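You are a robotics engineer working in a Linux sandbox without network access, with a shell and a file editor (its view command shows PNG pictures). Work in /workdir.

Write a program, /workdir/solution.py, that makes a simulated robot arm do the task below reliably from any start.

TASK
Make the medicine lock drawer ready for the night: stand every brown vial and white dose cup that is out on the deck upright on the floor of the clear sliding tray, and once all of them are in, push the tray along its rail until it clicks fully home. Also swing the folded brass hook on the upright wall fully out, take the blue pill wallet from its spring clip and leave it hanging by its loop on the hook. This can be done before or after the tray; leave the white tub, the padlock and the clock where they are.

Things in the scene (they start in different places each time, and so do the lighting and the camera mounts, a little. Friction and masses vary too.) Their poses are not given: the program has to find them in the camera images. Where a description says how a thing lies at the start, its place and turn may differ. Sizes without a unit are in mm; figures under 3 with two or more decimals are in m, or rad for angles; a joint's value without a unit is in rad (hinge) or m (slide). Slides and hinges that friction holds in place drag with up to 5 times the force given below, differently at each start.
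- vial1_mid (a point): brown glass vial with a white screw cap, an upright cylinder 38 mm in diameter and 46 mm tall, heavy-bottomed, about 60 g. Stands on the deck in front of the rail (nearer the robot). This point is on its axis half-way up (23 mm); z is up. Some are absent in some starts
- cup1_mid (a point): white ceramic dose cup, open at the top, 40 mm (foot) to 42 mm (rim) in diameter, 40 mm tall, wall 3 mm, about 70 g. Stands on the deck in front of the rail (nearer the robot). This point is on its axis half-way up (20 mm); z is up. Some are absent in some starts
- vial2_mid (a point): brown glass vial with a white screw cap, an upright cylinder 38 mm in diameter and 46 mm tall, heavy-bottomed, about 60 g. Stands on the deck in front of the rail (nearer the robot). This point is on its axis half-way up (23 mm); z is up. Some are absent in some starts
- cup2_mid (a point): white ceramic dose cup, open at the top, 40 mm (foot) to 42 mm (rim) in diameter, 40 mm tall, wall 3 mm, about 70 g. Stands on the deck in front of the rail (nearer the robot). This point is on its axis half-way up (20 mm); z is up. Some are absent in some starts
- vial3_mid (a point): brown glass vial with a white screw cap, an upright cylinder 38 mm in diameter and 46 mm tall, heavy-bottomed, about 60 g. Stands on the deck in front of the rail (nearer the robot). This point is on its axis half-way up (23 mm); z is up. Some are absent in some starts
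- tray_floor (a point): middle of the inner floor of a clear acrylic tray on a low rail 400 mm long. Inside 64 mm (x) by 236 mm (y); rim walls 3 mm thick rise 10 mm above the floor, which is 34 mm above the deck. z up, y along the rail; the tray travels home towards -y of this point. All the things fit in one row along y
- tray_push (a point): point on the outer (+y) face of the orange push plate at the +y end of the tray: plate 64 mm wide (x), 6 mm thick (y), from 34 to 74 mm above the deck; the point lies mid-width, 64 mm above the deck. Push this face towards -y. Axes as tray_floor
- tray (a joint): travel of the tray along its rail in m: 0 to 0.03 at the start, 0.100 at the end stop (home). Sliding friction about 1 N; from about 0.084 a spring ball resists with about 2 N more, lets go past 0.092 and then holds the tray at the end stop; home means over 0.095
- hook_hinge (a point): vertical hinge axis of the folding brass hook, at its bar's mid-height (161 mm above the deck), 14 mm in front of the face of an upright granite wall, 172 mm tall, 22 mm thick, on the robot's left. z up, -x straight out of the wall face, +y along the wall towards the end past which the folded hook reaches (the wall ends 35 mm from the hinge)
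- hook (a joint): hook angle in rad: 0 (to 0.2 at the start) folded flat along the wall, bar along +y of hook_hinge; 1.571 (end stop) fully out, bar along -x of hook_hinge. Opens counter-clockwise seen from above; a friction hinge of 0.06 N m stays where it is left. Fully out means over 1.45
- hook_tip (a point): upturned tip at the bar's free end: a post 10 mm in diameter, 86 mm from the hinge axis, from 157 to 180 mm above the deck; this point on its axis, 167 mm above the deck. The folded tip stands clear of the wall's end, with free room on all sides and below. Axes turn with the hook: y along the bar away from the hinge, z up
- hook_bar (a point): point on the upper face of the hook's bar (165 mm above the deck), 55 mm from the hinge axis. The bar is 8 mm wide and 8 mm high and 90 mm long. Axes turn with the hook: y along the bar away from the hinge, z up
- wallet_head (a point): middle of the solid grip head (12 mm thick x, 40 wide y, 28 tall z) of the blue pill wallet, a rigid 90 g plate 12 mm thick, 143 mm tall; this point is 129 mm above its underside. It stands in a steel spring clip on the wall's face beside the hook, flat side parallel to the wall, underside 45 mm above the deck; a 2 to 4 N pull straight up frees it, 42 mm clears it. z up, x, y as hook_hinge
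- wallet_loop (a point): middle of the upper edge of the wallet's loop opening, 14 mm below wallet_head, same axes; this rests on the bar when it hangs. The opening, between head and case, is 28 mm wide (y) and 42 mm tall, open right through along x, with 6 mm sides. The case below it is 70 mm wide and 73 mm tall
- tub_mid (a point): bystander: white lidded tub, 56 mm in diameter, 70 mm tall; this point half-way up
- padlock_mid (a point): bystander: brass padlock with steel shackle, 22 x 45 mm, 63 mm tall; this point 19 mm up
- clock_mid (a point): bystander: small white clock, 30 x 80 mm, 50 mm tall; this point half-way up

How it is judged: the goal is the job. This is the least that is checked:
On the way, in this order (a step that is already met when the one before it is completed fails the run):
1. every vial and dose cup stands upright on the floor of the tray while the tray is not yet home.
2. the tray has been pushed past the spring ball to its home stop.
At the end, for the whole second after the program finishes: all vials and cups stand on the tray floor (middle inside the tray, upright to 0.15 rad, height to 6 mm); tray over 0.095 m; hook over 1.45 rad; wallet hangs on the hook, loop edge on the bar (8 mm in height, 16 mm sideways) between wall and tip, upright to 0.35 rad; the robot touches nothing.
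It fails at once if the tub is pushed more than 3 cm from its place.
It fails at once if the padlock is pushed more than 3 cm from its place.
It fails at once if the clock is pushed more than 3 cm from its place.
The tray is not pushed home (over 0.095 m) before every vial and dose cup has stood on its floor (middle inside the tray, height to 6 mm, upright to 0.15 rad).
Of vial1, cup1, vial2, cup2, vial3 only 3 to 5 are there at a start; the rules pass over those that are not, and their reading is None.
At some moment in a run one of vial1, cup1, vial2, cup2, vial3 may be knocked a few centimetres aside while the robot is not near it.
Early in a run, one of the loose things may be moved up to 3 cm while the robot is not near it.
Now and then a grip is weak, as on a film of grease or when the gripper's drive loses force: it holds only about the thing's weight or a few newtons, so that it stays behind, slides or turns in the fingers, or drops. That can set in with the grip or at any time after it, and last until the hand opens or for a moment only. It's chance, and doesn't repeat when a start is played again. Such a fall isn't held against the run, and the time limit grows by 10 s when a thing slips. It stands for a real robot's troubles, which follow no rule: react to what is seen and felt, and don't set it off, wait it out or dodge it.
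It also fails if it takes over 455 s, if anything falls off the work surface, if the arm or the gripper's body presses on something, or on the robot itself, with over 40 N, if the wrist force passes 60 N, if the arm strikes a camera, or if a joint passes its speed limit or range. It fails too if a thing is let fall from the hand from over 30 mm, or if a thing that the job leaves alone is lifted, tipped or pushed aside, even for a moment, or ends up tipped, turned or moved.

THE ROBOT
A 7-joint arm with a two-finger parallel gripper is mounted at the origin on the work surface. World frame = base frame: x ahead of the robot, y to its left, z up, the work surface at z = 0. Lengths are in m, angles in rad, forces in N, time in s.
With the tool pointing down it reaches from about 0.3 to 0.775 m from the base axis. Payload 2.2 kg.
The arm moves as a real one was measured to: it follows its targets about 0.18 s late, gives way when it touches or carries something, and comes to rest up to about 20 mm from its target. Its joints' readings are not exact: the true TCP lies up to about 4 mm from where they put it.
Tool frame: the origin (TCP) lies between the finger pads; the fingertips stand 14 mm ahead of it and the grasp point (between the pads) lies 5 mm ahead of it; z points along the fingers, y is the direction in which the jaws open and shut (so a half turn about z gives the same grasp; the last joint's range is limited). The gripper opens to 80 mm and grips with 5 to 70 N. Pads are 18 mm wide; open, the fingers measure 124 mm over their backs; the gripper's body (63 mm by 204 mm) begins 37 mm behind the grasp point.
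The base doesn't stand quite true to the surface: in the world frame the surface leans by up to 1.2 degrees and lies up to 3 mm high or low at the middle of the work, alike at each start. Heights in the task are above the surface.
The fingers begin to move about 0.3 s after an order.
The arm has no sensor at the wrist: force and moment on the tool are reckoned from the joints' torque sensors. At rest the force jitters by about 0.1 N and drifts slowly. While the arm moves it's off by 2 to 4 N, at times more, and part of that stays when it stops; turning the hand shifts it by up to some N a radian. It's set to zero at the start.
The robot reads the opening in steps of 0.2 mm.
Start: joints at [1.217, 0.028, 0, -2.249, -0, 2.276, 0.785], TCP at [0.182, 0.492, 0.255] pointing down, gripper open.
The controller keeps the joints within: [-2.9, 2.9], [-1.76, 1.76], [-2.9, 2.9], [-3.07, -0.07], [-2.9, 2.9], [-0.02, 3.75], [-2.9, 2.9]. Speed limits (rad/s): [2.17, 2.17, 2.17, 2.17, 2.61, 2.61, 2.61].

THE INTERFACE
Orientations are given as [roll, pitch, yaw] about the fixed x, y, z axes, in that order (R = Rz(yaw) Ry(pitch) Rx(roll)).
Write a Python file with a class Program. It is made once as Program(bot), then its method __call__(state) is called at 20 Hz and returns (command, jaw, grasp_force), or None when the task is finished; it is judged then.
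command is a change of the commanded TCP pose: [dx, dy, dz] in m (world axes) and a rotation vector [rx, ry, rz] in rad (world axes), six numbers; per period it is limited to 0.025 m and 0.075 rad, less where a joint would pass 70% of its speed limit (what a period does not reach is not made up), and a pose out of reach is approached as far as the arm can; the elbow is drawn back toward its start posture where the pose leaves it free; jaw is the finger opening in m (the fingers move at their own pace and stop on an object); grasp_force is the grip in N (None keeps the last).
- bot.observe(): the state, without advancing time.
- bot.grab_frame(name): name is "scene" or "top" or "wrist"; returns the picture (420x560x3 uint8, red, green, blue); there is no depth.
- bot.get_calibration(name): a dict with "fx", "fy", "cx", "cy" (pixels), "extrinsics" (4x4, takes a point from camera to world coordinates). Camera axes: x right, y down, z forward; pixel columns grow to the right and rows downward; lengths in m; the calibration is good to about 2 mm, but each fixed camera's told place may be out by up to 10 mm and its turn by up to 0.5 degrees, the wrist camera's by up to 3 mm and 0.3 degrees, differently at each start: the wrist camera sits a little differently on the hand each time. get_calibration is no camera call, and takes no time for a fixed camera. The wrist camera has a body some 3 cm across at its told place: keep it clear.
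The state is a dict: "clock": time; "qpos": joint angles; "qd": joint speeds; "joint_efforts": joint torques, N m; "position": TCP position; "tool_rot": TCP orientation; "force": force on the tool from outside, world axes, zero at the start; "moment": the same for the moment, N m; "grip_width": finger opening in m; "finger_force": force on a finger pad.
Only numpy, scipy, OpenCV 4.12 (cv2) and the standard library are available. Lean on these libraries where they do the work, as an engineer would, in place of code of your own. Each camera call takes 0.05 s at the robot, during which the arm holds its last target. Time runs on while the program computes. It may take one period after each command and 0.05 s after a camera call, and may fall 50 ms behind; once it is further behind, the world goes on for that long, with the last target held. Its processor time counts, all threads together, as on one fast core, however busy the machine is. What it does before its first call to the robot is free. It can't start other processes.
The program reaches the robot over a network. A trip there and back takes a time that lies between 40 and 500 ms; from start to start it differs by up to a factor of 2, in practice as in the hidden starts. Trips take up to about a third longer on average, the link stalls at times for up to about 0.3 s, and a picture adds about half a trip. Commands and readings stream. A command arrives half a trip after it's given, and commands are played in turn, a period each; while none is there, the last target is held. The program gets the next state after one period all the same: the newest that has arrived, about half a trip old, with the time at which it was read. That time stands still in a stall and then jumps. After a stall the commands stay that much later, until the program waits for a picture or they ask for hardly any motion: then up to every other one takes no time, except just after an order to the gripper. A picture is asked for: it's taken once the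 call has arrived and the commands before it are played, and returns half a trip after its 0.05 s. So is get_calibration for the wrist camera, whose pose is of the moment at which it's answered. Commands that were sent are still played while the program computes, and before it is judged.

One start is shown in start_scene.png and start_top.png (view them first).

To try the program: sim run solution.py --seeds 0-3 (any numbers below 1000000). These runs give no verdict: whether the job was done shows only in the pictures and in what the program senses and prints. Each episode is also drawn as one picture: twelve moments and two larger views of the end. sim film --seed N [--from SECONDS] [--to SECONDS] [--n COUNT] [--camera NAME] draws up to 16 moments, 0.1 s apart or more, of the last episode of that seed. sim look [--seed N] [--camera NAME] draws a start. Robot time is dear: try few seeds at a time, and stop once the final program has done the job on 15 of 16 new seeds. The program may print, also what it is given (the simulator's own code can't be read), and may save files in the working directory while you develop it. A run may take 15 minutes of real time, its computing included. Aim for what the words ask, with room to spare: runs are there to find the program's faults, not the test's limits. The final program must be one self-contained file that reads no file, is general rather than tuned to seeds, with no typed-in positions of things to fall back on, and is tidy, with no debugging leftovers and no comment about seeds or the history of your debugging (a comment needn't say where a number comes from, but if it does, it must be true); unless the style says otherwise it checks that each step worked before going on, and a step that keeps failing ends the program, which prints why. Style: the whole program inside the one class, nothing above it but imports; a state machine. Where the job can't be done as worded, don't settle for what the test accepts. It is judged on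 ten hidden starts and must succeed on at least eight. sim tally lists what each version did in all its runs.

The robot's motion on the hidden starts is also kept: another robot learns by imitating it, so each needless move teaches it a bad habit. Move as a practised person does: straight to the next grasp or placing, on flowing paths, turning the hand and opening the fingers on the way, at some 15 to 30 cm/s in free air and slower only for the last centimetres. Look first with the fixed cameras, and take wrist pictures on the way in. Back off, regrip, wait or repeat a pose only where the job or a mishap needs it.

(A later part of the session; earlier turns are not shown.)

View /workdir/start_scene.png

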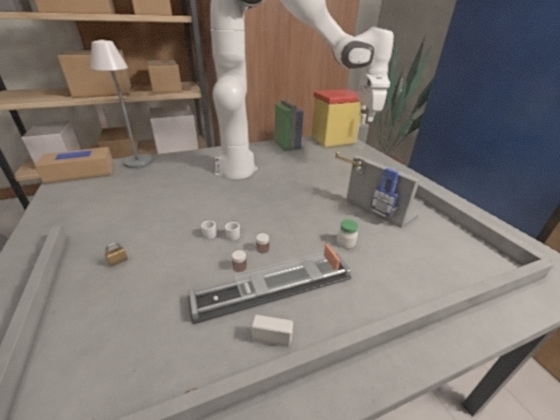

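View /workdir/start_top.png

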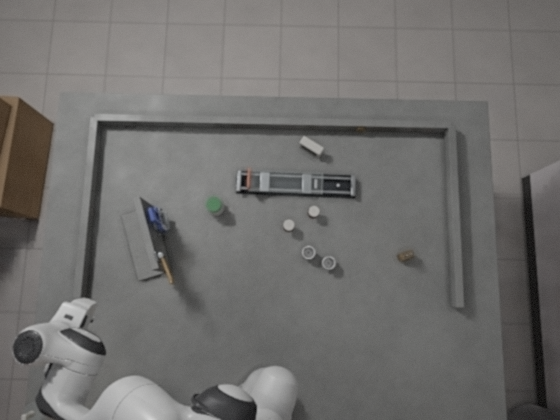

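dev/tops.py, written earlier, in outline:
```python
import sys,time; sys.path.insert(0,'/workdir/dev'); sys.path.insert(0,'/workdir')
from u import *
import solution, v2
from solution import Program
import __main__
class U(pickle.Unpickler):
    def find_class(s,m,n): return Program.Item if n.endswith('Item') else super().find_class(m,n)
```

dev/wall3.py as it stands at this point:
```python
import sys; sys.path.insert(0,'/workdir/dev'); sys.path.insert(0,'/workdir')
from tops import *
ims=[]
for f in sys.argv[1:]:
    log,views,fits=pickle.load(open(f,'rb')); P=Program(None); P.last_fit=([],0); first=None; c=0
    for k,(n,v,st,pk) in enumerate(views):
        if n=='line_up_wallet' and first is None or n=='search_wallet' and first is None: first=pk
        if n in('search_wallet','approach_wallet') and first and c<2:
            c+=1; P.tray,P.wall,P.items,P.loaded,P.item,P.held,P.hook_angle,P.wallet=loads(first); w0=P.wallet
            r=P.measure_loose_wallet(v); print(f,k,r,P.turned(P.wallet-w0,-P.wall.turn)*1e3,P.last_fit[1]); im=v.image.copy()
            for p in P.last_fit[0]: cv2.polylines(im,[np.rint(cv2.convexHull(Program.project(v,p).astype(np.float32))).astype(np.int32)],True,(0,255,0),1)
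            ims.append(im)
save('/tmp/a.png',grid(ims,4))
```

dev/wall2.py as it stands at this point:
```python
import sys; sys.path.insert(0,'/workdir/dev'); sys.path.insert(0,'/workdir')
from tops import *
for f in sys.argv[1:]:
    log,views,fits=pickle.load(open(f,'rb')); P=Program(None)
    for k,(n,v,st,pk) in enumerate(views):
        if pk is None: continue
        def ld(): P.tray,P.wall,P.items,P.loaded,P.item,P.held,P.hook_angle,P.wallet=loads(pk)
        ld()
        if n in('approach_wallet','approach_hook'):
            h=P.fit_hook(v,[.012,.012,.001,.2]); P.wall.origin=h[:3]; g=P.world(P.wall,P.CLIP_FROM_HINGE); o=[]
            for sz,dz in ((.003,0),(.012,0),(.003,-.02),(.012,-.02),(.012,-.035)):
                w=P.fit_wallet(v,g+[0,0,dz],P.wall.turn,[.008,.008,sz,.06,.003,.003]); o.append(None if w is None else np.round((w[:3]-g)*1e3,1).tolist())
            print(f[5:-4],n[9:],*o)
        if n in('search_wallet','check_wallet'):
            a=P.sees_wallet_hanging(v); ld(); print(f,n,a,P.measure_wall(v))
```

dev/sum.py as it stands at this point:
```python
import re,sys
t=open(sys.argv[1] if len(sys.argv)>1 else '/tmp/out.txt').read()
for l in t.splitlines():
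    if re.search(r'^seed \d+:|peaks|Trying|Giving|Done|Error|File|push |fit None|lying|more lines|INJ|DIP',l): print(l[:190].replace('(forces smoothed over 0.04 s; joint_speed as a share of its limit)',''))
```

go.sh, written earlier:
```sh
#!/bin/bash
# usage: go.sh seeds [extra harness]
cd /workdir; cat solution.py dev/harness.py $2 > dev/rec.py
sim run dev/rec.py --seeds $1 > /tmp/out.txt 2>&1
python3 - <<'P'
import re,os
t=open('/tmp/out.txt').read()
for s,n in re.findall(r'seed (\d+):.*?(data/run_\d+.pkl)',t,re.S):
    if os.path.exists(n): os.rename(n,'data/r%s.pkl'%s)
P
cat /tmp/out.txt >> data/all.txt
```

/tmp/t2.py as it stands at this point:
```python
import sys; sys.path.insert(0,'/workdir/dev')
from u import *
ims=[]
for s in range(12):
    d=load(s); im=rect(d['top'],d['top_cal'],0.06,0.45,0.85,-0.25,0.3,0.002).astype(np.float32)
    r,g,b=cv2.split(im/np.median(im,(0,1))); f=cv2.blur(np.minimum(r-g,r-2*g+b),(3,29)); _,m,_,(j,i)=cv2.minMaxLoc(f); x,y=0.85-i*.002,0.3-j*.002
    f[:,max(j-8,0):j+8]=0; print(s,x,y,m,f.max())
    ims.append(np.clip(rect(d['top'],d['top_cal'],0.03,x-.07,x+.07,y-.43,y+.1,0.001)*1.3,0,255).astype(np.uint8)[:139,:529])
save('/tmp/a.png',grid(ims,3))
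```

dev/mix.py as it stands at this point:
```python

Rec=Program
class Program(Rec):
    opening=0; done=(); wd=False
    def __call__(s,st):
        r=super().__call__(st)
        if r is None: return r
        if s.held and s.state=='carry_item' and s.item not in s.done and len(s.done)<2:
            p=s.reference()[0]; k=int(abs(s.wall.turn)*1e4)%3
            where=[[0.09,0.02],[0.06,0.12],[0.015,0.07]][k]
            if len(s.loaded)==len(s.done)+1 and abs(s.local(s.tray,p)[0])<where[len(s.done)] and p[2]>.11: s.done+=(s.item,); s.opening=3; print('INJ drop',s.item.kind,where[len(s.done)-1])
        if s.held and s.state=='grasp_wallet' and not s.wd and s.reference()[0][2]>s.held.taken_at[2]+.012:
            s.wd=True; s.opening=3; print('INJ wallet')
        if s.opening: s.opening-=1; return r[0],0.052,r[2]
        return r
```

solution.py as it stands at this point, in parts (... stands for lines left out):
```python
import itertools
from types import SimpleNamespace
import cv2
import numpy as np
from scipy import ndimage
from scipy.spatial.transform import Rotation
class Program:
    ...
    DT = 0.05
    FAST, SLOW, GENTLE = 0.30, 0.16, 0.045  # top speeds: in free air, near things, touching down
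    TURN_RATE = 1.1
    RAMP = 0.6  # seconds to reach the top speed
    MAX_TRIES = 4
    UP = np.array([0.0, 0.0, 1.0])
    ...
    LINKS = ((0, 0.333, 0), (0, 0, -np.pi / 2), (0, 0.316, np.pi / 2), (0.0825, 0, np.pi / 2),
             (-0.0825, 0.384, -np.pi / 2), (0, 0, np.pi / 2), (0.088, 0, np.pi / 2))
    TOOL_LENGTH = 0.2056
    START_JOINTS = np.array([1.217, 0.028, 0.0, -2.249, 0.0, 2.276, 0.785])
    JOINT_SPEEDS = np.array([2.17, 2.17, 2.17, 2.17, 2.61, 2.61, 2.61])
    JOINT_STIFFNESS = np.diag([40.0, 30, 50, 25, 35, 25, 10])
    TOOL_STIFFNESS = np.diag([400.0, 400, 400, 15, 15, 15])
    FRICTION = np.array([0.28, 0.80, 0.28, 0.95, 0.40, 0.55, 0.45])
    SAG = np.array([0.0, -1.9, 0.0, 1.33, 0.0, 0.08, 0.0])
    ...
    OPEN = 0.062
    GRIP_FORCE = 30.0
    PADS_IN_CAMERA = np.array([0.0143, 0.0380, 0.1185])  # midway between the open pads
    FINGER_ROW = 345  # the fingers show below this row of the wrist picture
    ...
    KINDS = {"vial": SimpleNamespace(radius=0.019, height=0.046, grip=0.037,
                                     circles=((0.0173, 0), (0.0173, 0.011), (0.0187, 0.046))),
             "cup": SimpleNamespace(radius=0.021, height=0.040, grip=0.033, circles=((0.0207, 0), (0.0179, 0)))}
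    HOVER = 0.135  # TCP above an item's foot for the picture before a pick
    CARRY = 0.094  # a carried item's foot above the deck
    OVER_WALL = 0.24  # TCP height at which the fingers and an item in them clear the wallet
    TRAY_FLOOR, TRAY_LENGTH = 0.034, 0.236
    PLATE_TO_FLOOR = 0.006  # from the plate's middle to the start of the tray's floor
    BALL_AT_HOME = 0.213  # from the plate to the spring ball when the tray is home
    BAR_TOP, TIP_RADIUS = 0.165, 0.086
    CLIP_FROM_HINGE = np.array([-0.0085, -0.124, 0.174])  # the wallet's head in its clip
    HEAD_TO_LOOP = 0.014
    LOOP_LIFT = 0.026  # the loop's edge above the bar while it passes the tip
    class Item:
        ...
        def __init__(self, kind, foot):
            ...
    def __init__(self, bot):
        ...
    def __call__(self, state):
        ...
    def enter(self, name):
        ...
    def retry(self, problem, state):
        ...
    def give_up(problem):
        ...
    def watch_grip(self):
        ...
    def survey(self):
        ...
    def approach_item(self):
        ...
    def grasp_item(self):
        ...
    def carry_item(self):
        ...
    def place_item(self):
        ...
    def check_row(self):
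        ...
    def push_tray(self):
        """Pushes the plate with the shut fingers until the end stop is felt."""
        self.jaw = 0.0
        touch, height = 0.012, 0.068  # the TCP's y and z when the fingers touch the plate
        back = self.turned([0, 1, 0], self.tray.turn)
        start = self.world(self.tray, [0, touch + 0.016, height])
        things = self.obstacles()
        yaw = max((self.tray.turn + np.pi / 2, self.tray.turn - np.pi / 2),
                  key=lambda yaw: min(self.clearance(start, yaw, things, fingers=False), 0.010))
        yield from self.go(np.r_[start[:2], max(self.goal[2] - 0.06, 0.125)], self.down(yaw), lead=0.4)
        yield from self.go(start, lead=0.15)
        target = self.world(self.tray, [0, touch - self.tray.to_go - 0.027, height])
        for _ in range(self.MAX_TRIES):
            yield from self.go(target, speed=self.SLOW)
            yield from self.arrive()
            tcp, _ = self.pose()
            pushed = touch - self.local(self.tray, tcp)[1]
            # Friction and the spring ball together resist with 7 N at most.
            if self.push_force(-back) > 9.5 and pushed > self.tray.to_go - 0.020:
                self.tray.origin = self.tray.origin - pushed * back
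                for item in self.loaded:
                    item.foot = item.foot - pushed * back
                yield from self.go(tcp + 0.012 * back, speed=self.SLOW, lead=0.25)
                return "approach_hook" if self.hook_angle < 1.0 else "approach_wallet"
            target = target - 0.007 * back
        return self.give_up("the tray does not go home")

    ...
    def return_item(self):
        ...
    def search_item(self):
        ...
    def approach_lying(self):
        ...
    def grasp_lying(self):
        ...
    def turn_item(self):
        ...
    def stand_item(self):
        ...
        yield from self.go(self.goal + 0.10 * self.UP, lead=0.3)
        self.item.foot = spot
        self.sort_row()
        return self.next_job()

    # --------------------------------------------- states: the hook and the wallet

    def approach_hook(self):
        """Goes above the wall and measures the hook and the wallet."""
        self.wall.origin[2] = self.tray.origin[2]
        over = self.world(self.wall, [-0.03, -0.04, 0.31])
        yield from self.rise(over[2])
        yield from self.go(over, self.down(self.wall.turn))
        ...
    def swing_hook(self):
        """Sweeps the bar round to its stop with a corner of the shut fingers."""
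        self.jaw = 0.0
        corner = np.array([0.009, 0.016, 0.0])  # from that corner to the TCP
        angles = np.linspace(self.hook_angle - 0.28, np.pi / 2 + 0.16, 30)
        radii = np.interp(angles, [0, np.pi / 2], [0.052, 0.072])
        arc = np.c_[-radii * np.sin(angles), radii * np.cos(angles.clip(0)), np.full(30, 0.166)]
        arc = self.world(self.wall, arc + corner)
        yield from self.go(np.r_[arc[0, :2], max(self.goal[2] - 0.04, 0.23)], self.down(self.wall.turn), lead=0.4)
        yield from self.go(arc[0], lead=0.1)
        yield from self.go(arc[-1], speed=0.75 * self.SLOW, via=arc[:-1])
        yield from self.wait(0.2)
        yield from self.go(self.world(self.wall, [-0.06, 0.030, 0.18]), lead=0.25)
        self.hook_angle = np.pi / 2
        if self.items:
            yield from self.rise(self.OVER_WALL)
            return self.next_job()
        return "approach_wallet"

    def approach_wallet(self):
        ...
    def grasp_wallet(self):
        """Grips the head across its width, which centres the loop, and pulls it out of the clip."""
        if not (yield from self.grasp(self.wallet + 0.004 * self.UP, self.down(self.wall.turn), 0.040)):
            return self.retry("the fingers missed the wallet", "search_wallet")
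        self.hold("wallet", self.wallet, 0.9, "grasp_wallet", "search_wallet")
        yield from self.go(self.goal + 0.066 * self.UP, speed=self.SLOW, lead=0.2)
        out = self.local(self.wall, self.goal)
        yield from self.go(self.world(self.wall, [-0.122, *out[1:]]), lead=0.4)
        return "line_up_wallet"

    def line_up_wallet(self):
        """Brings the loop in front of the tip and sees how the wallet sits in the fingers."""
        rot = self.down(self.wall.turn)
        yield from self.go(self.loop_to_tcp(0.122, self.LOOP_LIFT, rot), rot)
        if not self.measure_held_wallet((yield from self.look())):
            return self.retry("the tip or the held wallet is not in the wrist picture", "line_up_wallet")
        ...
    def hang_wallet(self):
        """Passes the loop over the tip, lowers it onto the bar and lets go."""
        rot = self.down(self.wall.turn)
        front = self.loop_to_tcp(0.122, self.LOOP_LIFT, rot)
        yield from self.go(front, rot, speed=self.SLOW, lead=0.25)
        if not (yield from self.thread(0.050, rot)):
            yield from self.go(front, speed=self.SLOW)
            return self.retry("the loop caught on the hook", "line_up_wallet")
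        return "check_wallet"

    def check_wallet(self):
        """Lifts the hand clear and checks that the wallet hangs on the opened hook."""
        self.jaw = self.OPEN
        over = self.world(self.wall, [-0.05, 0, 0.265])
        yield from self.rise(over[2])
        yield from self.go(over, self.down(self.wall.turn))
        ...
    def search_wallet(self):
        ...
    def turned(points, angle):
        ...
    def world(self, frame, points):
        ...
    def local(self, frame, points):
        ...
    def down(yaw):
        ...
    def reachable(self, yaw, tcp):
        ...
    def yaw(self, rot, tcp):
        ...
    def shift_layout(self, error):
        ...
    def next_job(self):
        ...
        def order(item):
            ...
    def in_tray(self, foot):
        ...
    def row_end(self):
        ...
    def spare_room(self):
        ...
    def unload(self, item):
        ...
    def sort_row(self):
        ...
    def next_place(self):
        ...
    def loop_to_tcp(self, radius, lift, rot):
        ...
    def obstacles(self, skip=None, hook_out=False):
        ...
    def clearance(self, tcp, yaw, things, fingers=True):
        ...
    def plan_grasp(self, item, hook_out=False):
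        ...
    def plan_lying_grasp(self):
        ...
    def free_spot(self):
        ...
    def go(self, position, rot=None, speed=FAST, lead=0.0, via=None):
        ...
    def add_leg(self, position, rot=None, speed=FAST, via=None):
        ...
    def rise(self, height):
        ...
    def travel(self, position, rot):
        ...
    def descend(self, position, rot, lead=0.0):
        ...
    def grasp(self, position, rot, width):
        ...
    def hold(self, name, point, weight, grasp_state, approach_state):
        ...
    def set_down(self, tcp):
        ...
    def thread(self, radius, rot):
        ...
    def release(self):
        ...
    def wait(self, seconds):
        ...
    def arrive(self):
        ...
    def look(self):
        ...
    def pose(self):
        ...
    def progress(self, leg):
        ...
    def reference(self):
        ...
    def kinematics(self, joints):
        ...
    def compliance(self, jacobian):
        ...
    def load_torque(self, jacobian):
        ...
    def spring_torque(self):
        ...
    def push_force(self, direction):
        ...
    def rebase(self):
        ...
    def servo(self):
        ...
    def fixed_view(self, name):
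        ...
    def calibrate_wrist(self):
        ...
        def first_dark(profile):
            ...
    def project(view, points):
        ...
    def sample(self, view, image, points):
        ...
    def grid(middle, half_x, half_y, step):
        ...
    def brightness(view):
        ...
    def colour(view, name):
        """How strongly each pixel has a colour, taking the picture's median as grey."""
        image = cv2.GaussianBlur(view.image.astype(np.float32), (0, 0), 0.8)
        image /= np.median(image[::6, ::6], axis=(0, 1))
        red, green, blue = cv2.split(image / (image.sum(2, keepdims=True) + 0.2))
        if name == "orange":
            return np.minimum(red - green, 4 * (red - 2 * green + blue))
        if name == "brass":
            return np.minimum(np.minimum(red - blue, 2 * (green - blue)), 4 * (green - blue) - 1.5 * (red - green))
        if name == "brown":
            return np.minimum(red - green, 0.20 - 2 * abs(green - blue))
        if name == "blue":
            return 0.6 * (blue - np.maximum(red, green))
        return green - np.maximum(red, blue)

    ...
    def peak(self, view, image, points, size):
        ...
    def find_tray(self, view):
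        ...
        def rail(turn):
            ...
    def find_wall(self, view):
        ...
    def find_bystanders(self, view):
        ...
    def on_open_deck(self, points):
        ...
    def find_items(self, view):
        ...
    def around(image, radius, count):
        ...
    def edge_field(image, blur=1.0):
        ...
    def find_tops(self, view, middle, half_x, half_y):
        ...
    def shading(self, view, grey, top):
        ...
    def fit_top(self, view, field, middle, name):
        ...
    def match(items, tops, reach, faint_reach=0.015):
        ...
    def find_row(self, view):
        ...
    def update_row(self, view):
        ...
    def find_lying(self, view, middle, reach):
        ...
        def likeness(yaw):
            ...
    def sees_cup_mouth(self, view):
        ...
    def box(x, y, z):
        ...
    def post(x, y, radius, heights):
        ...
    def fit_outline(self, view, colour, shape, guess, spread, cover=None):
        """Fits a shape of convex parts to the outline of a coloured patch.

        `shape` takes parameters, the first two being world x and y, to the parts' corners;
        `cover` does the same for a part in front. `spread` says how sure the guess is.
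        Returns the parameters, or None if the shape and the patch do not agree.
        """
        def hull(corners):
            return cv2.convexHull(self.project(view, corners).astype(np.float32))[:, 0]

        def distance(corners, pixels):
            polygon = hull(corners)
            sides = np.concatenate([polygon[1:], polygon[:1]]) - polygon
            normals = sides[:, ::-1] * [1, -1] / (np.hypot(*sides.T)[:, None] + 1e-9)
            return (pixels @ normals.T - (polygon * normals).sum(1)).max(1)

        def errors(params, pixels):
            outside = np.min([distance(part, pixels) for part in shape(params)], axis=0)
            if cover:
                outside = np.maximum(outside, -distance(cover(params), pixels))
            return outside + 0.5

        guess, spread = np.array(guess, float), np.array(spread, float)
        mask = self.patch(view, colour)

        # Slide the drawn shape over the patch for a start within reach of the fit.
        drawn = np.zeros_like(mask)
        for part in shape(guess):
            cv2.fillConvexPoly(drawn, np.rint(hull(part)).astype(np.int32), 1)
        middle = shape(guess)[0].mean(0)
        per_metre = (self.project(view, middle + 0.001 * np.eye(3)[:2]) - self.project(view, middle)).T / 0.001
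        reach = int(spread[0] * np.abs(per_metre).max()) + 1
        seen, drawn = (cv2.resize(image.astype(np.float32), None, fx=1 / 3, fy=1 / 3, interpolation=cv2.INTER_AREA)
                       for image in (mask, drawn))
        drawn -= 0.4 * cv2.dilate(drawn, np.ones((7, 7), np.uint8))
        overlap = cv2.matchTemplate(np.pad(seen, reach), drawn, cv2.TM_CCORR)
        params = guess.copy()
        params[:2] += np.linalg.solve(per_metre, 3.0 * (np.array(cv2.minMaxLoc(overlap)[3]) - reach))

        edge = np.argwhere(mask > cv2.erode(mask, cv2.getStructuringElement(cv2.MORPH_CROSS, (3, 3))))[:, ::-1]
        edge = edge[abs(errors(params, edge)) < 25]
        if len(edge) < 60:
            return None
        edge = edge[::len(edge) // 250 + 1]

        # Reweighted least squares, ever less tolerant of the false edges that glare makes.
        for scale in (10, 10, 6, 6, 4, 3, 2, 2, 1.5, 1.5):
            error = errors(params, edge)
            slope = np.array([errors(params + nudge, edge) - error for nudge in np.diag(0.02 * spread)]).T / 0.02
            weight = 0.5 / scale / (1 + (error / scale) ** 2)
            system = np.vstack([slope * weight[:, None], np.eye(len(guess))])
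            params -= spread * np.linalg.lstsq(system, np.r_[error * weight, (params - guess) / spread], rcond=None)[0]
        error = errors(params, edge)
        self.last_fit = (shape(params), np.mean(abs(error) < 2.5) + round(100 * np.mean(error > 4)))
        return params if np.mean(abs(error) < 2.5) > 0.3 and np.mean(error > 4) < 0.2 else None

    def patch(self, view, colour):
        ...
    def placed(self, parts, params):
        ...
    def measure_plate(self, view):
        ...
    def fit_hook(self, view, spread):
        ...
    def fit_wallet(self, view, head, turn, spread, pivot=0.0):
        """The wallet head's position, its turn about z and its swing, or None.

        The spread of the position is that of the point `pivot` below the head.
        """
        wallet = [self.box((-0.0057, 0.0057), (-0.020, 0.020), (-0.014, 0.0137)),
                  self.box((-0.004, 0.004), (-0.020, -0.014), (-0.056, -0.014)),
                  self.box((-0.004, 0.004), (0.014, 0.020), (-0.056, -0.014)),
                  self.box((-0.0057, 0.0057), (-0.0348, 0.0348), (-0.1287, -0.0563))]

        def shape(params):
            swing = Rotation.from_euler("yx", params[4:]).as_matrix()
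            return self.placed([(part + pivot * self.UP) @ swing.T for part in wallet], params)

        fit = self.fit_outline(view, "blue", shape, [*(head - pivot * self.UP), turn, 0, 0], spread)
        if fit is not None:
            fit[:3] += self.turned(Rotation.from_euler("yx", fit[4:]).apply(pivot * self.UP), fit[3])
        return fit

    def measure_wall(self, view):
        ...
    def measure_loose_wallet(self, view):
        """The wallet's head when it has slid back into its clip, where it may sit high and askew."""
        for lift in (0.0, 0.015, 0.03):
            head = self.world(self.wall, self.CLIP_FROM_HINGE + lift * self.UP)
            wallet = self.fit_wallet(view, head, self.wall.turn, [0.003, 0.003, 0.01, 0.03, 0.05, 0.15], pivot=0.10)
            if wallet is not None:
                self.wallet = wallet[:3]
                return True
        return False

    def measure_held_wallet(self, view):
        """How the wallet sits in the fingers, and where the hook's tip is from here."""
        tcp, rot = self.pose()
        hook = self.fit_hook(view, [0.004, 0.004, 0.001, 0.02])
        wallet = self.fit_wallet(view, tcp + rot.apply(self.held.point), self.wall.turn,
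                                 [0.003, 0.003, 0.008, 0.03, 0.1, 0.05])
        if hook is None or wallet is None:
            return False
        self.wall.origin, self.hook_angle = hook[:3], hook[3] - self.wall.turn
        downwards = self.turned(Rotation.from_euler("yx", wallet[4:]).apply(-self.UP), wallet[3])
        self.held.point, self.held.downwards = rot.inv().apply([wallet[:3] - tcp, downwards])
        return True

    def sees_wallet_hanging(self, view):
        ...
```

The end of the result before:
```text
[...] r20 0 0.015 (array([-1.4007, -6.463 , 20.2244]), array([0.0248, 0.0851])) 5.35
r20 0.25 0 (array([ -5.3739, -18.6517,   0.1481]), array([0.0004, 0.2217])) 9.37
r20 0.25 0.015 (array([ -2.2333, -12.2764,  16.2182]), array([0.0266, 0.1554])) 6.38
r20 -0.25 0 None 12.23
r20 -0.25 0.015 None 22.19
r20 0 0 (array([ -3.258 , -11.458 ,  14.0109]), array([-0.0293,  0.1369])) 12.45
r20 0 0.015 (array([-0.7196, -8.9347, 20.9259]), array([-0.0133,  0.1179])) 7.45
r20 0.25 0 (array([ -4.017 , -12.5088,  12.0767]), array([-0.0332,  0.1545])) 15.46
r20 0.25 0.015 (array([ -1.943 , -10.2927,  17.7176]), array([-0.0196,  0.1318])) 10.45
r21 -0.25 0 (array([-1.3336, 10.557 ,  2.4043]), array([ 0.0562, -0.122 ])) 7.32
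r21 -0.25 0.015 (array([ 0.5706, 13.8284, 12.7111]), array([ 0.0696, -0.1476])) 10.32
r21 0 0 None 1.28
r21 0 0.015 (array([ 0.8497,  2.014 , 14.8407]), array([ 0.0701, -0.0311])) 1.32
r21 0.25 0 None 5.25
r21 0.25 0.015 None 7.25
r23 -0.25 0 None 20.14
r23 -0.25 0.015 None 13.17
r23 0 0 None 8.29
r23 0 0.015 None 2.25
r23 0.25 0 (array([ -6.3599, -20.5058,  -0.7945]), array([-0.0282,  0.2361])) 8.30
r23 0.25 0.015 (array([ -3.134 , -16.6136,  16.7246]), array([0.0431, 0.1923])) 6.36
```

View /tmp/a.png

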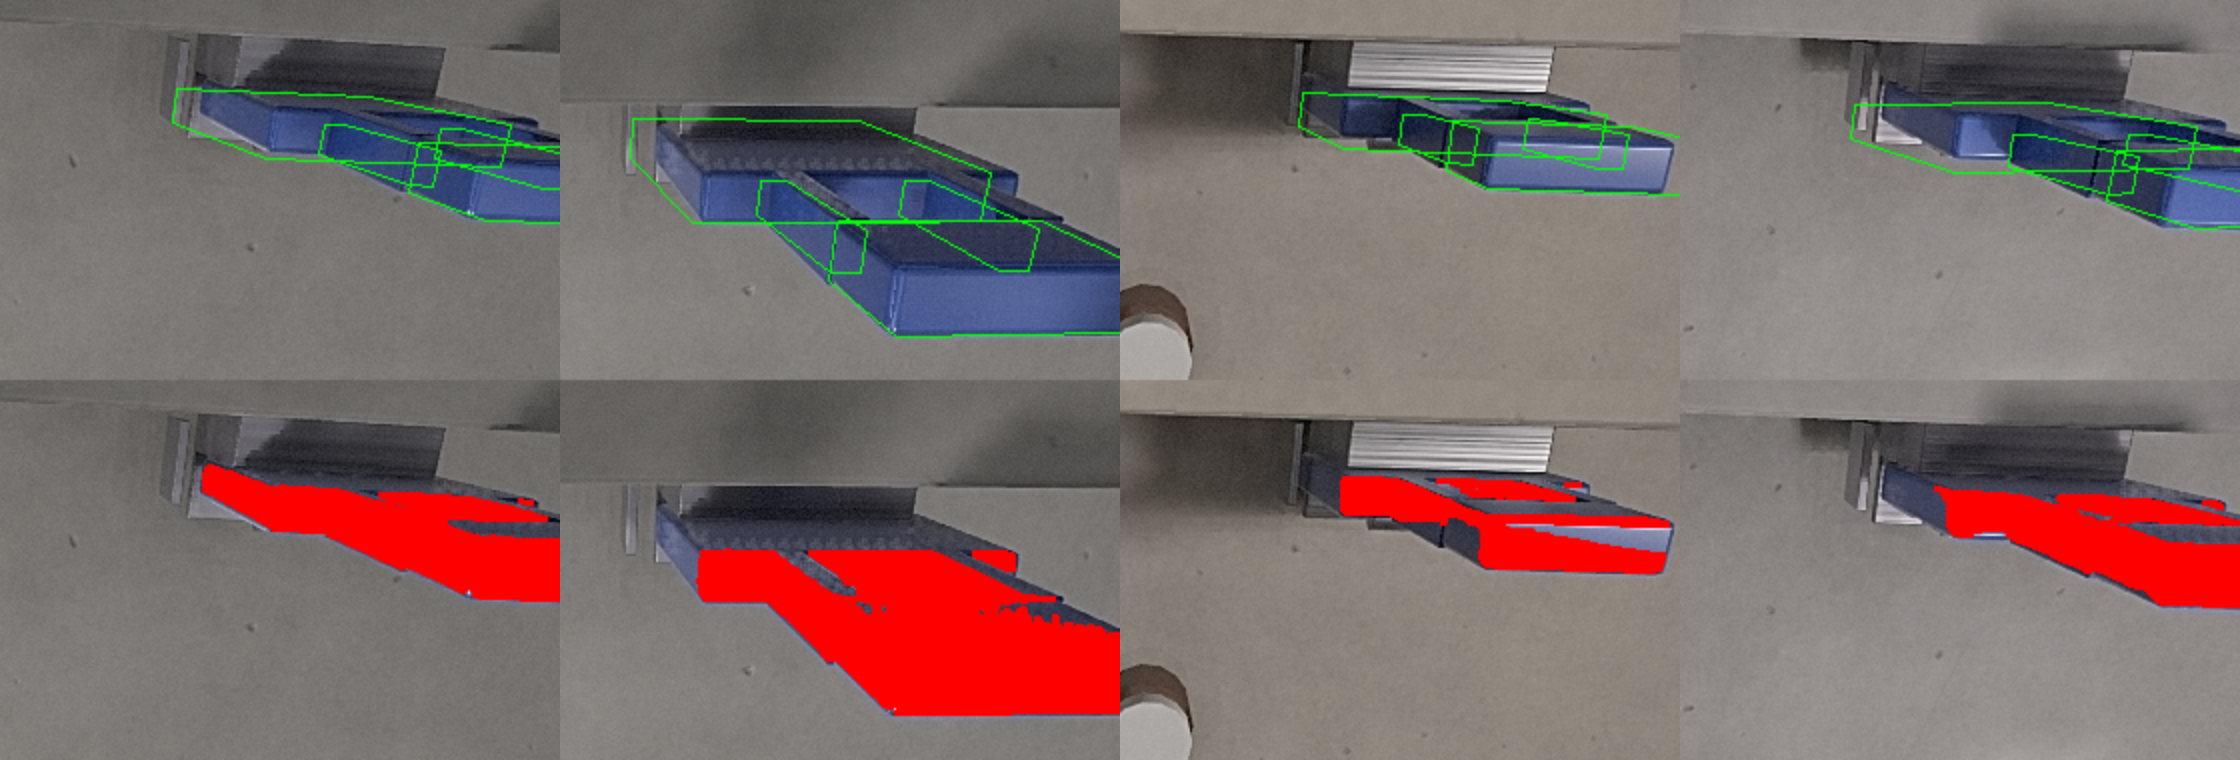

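```bash
cd /workdir/dev; cat > wall4.py <<'P'
from tops import *
import collections
R=collections.defaultdict(list); ims=[]
for f in ['r%d'%i for i in (7,13,17,18,19,20,21,23)]+['w8','w9','w10','w11']:
    log,views,fits=pickle.load(open('../data/%s.pkl'%f,'rb')); P=Program(None); fo=P.fit_outline; seen=set()
    for k,(n,v,st,pk) in enumerate(views):
        if n in seen or n not in('approach_hook','approach_wallet','line_up_wallet','check_wallet'): continue
        seen.add(n); P.tray,P.wall,P.items,P.loaded,P.item,P.held,P.hook_angle,P.wallet=loads(pk); P.now=st
        def g(v,c,*a,**kw):
            P.last_fit=([],0); r=fo(v,c,*a,**kw); R[n,c].append('%.2f'%P.last_fit[1]+('' if r is not None else '!'))
            if c=='blue' and n=='approach_wallet':
                im=v.image.copy(); im[P.patch(v,'blue')>0]//=2
                for p in P.last_fit[0]: cv2.polylines(im,[np.rint(cv2.convexHull(Program.project(v,p).astype(np.float32))).astype(np.int32)],True,(0,255,0),1)
                ims.append(np.vstack([v.image[60:240,260:],im[60:240,260:]]))
            return r
        P.fit_outline=g
        {'line_up_wallet':P.measure_held_wallet,'check_wallet':P.sees_wallet_hanging}.get(n,P.measure_wall)(v)
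for k in R: print(k,*R[k])
save('/tmp/a.png',grid(ims,6))
P
python3 wall4.py
```

View /tmp/a.png

```text
('approach_hook', 'brass') 0.98 0.95 0.79 0.95 1.00 0.98 0.95 0.95 0.95 0.82 0.81 0.97
('approach_hook', 'blue') 0.46 0.57 0.57 0.68 0.42 1.42 0.46 0.34 0.41 0.65 0.53 1.51
('approach_wallet', 'brass') 9.85 5.94 9.88 10.87 11.85 6.90 8.90 8.61 5.58 0.94 9.86 7.88
('approach_wallet', 'blue') 0.41 0.49 0.44 3.64 0.41 0.38 0.36 0.33 0.40 0.59 0.57 0.46
('line_up_wallet', 'brass') 0.58 0.90 0.92 0.86 0.99 0.98 0.96 0.85 0.91 1.00
('line_up_wallet', 'blue') 10.52 5.56 6.58 8.68 6.43 20.41 0.00! 44.20! 13.33 0.00!
('check_wallet', 'brass') 0.86 0.90 0.89 0.83 0.93 0.85
('check_wallet', 'blue') 0.50 0.64 0.65 0.82 1.45 5.44
```

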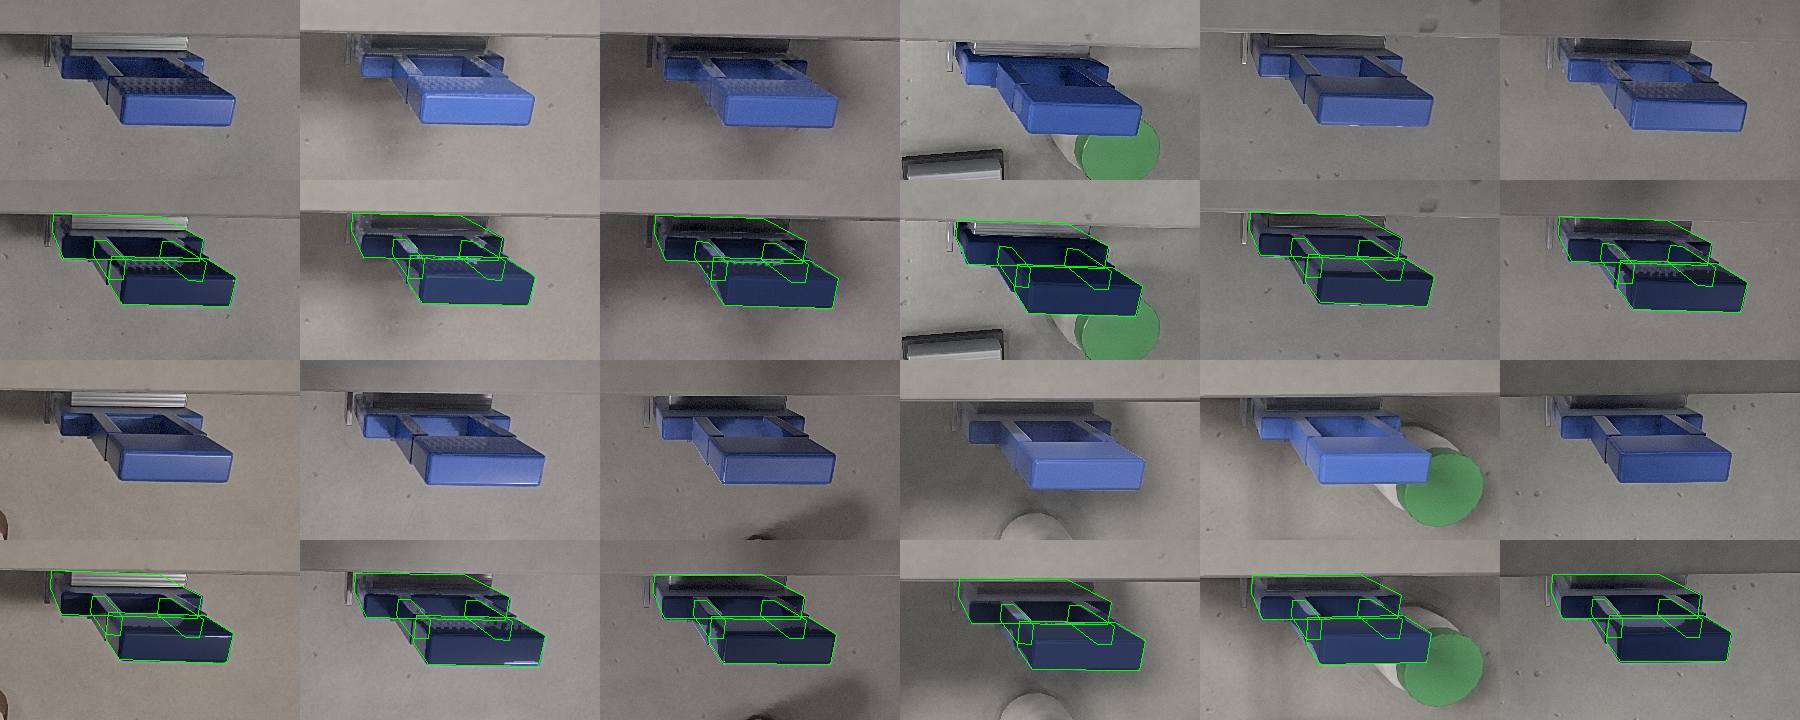

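```bash
cd /workdir/dev; sed -i "s/if c=='blue' and n=='approach_wallet':/if c=='blue' and n=='line_up_wallet':/; s/np.vstack(\[v.image\[60:240,260:\],im\[60:240,260:\]\])/np.vstack([v.image[150:,130:530],im[150:,130:530]])/; s/+\['w8','w9','w10','w11'\]//; s/grid(ims,6)/grid(ims,5)/" wall4.py; sed -i 's/return 0.6 \* (blue - np.maximum(red, green))/return 1.1 * (blue - np.maximum(red, green))/' ../solution.py; python3 wall4.py
```

View /tmp/a.png

```text
('approach_hook', 'brass') 0.98 0.95 0.79 0.95 1.00 0.98 0.95 0.95
('approach_hook', 'blue') 1.52 1.67 4.60 0.69 0.65 10.32 0.53 2.51
('approach_wallet', 'brass') 9.85 5.94 9.88 10.87 11.85 6.90 8.90 8.61
('approach_wallet', 'blue') 0.49 0.56 2.38 1.66 1.48 4.50 0.47 2.46
('line_up_wallet', 'brass') 0.58 0.90 0.92 0.86 0.99 0.98
('line_up_wallet', 'blue') 10.59 6.73 1.84 9.67 5.70 12.62
('check_wallet', 'brass') 0.86 0.90 0.89 0.83 0.93 0.85
('check_wallet', 'blue') 0.57 0.76 0.82 0.83 0.64 23.43!
```

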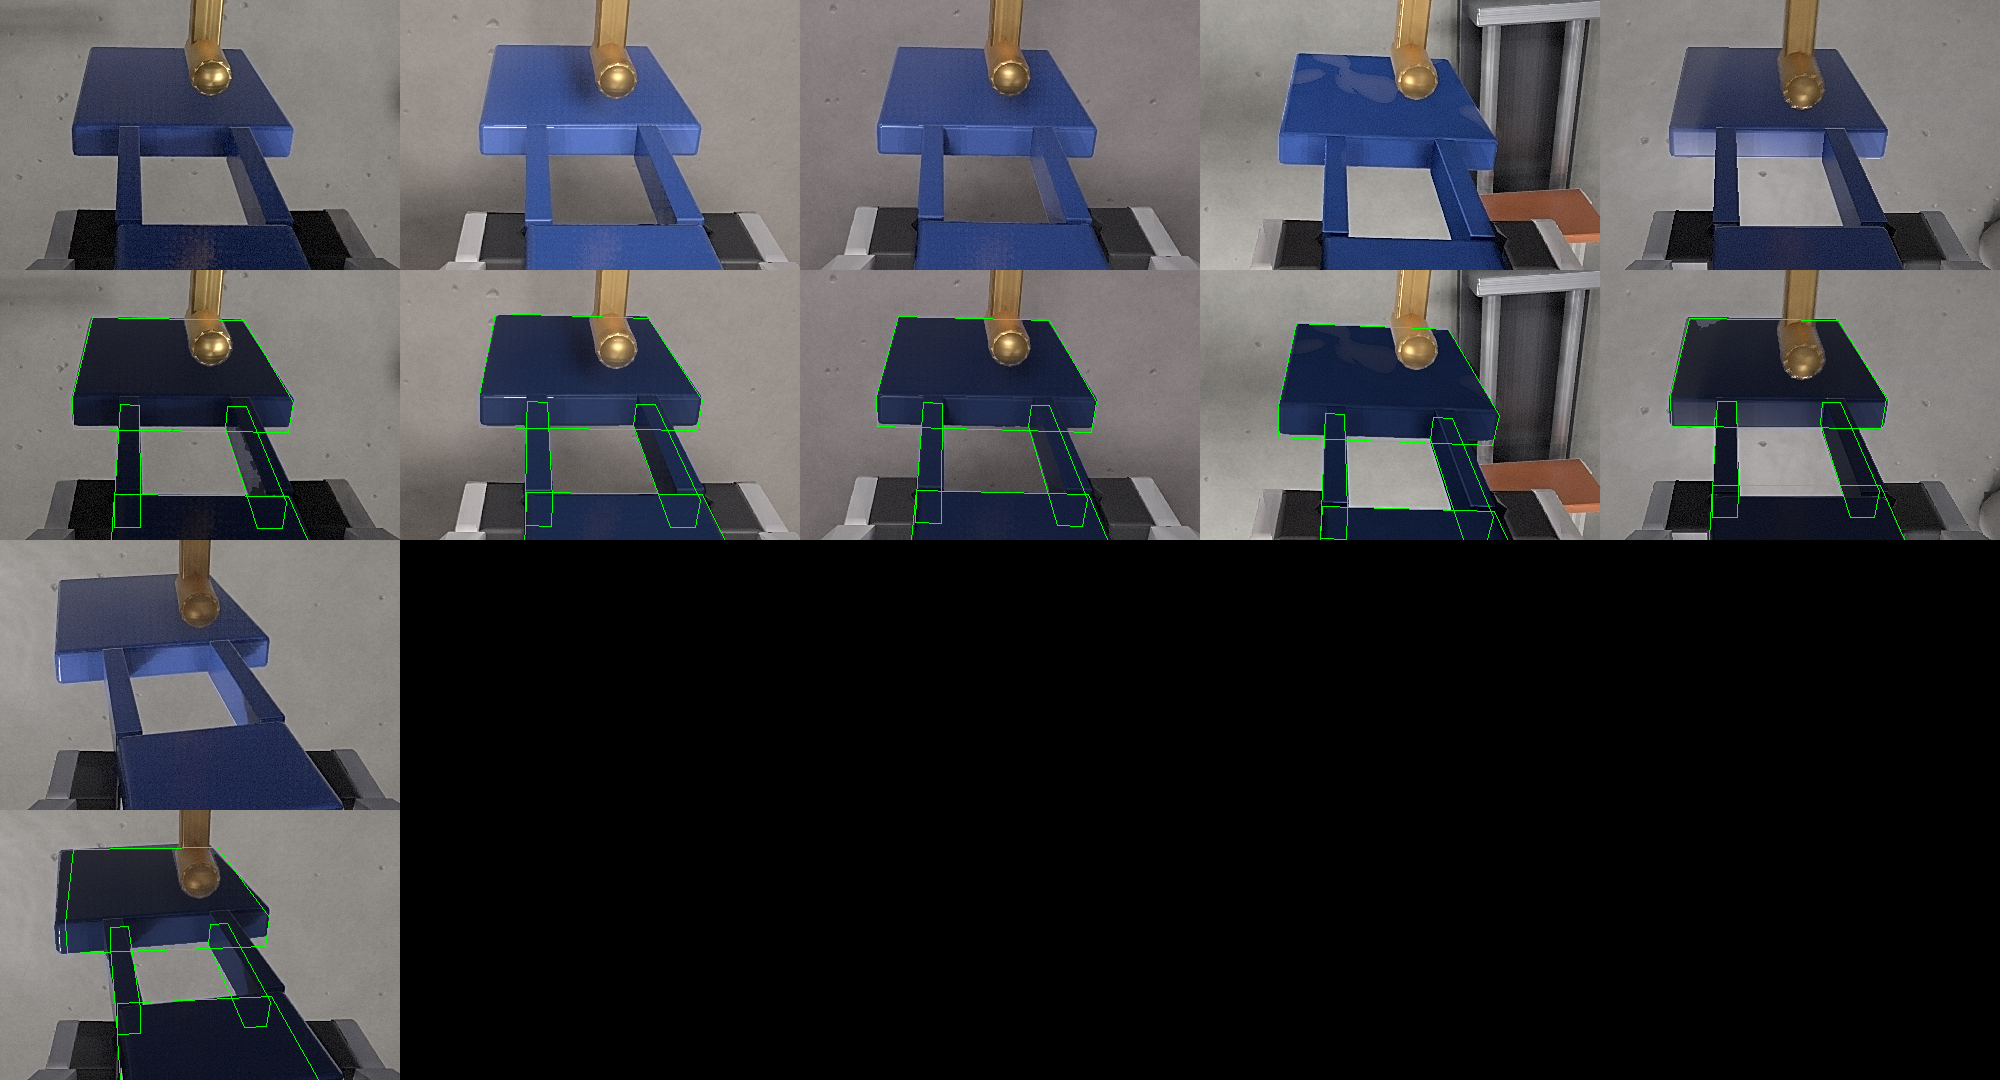

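```bash
cd /workdir/dev; sed -i 's/return 1.1 \* (blue - np.maximum(red, green))/return 0.85 * (blue - np.maximum(red, green))/; s/np.mean(abs(error) < 2.5) > 0.3 and np.mean(error > 4) < 0.2 else/np.mean(abs(error) < 2.5) > 0.22 and np.mean(error > 4) < 0.25 else/; s/self.box((-0.004, 0.004), (-0.020, -0.014)/self.box((-0.005, 0.005), (-0.020, -0.014)/; s/self.box((-0.004, 0.004), (0.014, 0.020)/self.box((-0.005, 0.005), (0.014, 0.020)/' ../solution.py; python3 wall4.py; cd ..; python3 - <<'P'
s=open('solution.py').read()
a=s.index("        for lift in (0.0, 0.015, 0.03):"); b=s.index("    def measure_held_wallet(")
s=s[:a]+'''        wallet = self.fit_wallet(view, self.world(self.wall, self.CLIP_FROM_HINGE + 0.008 * self.UP), self.wall.turn,
                                 [0.004, 0.004, 0.01, 0.03, 0.05, 0.2], pivot=0.10)
        if wallet is not None:
            self.wallet = wallet[:3]
        return wallet is not None

'''+s[b:]
open('solution.py','w').write(s)
P
python3 dev/wall3.py data/r2[013].pkl data/w*.pkl;  python3 dev/wall2.py data/r1[3789].pkl data/r20.pkl data/w*.pkl | grep -v "\[" ; cd dev; python3 chk.py | grep BAD; grep -n '"blue"' ../solution.py
```

```text
('approach_hook', 'brass') 0.98 0.95 0.79 0.95 1.00 0.98 0.95 0.95
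('approach_hook', 'blue') 0.50 0.64 0.62 0.75 0.65 0.45 0.53 0.51
('approach_wallet', 'brass') 9.85 5.94 9.88 10.87 11.85 6.90 8.90 8.61
('approach_wallet', 'blue') 0.40 0.53 0.46 0.64 0.47 0.49 0.47 0.41
('line_up_wallet', 'brass') 0.58 0.90 0.92 0.86 0.99 0.98
('line_up_wallet', 'blue') 10.60 6.65 0.84 6.70 5.51 27.34!
('check_wallet', 'brass') 0.86 0.90 0.89 0.83 0.93 0.85
('check_wallet', 'blue') 0.60 0.76 0.80 0.85 0.58 13.29
data/r20.pkl 16 True [ -3.4841 -13.1889  10.7034] 7.486607142857143
data/r20.pkl 17 True [ 0.4465 -7.9505 25.3457] 4.463709677419355
data/r21.pkl 17 True [-1.4787 -0.5142  2.4021] 3.450261780104712
data/r23.pkl 24 True [ -4.229  -15.1045  12.11  ] 4.337078651685394
data/w10.pkl 4 False [0. 0. 0.] 0
data/w11.pkl 4 False [0. 0. 0.] 0
data/w8.pkl 4 False [0. 0. 0.] 0
data/w9.pkl 4 False [0. 0. 0.] 0
data/r13.pkl check_wallet True False
data/r17.pkl check_wallet True False
data/r18.pkl check_wallet True False
data/r19.pkl check_wallet True False
data/r20.pkl search_wallet False True
data/r20.pkl search_wallet False True
data/r20.pkl search_wallet False True
data/r20.pkl search_wallet False True
data/r20.pkl search_wallet False True
data/r20.pkl check_wallet True False
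data/w10.pkl search_wallet False False
data/w11.pkl search_wallet False False
data/w8.pkl search_wallet False False
data/w9.pkl search_wallet False False
894:        if name == "blue":
932:        blue = self.colour(view, "blue")
1267:        fit = self.fit_outline(view, "blue", shape, [*(head - pivot * self.UP), turn, 0, 0], spread)
```

```bash
cd /workdir; sed -i 's/\[0.003, 0.003, 0.008, 0.03, 0.1, 0.05\]/[0.005, 0.005, 0.012, 0.05, 0.1, 0.1]/' solution.py; (cd dev; python3 wall4.py | grep line_up); sed 's/len(s.done)<2/False/; s/taken_at\[2\]+.012/taken_at[2]+.002+.004*(int(s.wall.turn*1e4)%3)/' dev/mix.py > dev/wmix.py; dev/go.sh 102,127,21,107 dev/wmix.py; python3 dev/sum.py; grep -E "^seed|^    [0-9]" /tmp/out.txt | awk '{printf "%s %s, ", $1,$2} /None/{print ""}'
```

```text
('line_up_wallet', 'brass') 0.58 0.90 0.92 0.86 0.99 0.98
('line_up_wallet', 'blue') 10.60 5.63 0.85 5.70 4.52 16.54
seed 102: ran (90.18 s, 1.04 s of it while the program computed)
  peaks : {'wrist_N': 21.2, 'joint_speed': 0.49}
    Trying again: the row has been disturbed
         push 14.8 [-0.0649 14.2114  1.0875] to_go 0.08399999999999994 [-0.0007 -0.07    0.0692]
    INJ wallet
         DIP wallet grasp_wallet 0.9s after grip f 12.4 w 40.0
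    Trying again: the wallet fell
         fit None d None 0.00
    Done: the tray is loaded and home, and the wallet hangs on the hook
seed 127: ran (35.22 s, 0.78 s of it while the program computed)
  peaks : {'wrist_N': 20.17, 'joint_speed': 0.48}
    Giving up: there is no room for the hand round the item
seed 21: ran (73.0 s, 0.83 s of it while the program computed)
  peaks : {'wrist_N': 17.04, 'joint_speed': 0.47}
         push 12.7 [-1.5739 11.9329 -1.9514] to_go 0.08999999999999994 [-0.0006 -0.0797  0.0663]
    INJ wallet
         DIP wallet grasp_wallet 1.0s after grip f 0.0 w 43.8
    Trying again: the wallet fell
         fit None d None 0.00
    Done: the tray is loaded and home, and the wallet hangs on the hook
seed 107: ran (60.47 s, 0.78 s of it while the program computed)
  peaks : {'wrist_N': 13.65, 'joint_speed': 0.5}
         DIP item carry_item 0.2s after grip f 16.2 w 40.2
         push 11.7 [ 3.4087 13.0335 -0.8192] to_go 0.09399999999999994 [-0.0011 -0.0842  0.0642]
    INJ wallet
         DIP wallet grasp_wallet 0.8s after grip f 0.0 w 40.9
    Trying again: the wallet fell
         fit None d None 0.00
    Done: the tray is loaded and home, and the wallet hangs on the hook
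seed 102:, 0.0 approach_item, 6.5 grasp_item, 8.8 carry_item, 11.7 place_item, 13.7 approach_item, 16.6 grasp_item, 18.9 carry_item, 21.9 return_item, 25.8 search_item, 29.1 approach_item, 32.2 grasp_item, 34.4 carry_item, 37.4 place_item, 39.2 approach_hook, 42.3 swing_hook, 45.7 approach_item, 49.6 grasp_item, 51.7 carry_item, 56.2 place_item, 58.0 check_row, 59.9 push_tray, 65.9 approach_wallet, 70.9 grasp_wallet, 74.3 line_up_wallet, 74.6 search_wallet, 76.6 grasp_wallet, 80.5 line_up_wallet, 82.7 hang_wallet, 85.2 check_wallet, 87.0 None, 
seed 127:, 0.0 approach_item, 5.5 grasp_item, 7.6 carry_item, 9.6 place_item, 11.5 approach_item, 14.4 grasp_item, 16.4 carry_item, 19.4 place_item, 21.0 approach_item, 23.6 grasp_item, 25.7 carry_item, 28.1 place_item, 29.7 approach_item, 32.6 grasp_item, 32.6 None, 
seed 21:, 0.0 approach_item, 5.8 grasp_item, 7.8 carry_item, 12.5 place_item, 14.2 approach_item, 17.2 grasp_item, 19.4 carry_item, 22.3 place_item, 24.0 approach_item, 26.3 grasp_item, 28.4 carry_item, 31.0 place_item, 32.8 approach_item, 35.3 grasp_item, 37.6 carry_item, 40.1 place_item, 41.8 check_row, 43.9 push_tray, 47.3 approach_hook, 50.2 swing_hook, 53.2 approach_wallet, 55.3 grasp_wallet, 58.5 line_up_wallet, 58.8 search_wallet, 60.6 grasp_wallet, 64.2 line_up_wallet, 66.1 hang_wallet, 68.7 check_wallet, 70.2 None, 
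seed 107:, 0.0 approach_item, 5.5 grasp_item, 7.5 carry_item, 9.8 place_item, 11.6 approach_item, 14.2 grasp_item, 16.3 carry_item, 18.9 place_item, 20.4 approach_item, 23.5 grasp_item, 25.5 carry_item, 28.5 place_item, 30.0 check_row, 31.8 push_tray, 35.1 approach_hook, 38.0 swing_hook, 41.2 approach_wallet, 43.3 grasp_wallet, 46.5 line_up_wallet, 46.6 search_wallet, 48.4 grasp_wallet, 51.9 line_up_wallet, 53.7 hang_wallet, 56.2 check_wallet, 57.8 None, 
seed 21, seed 102, seed 107, seed 127,
```

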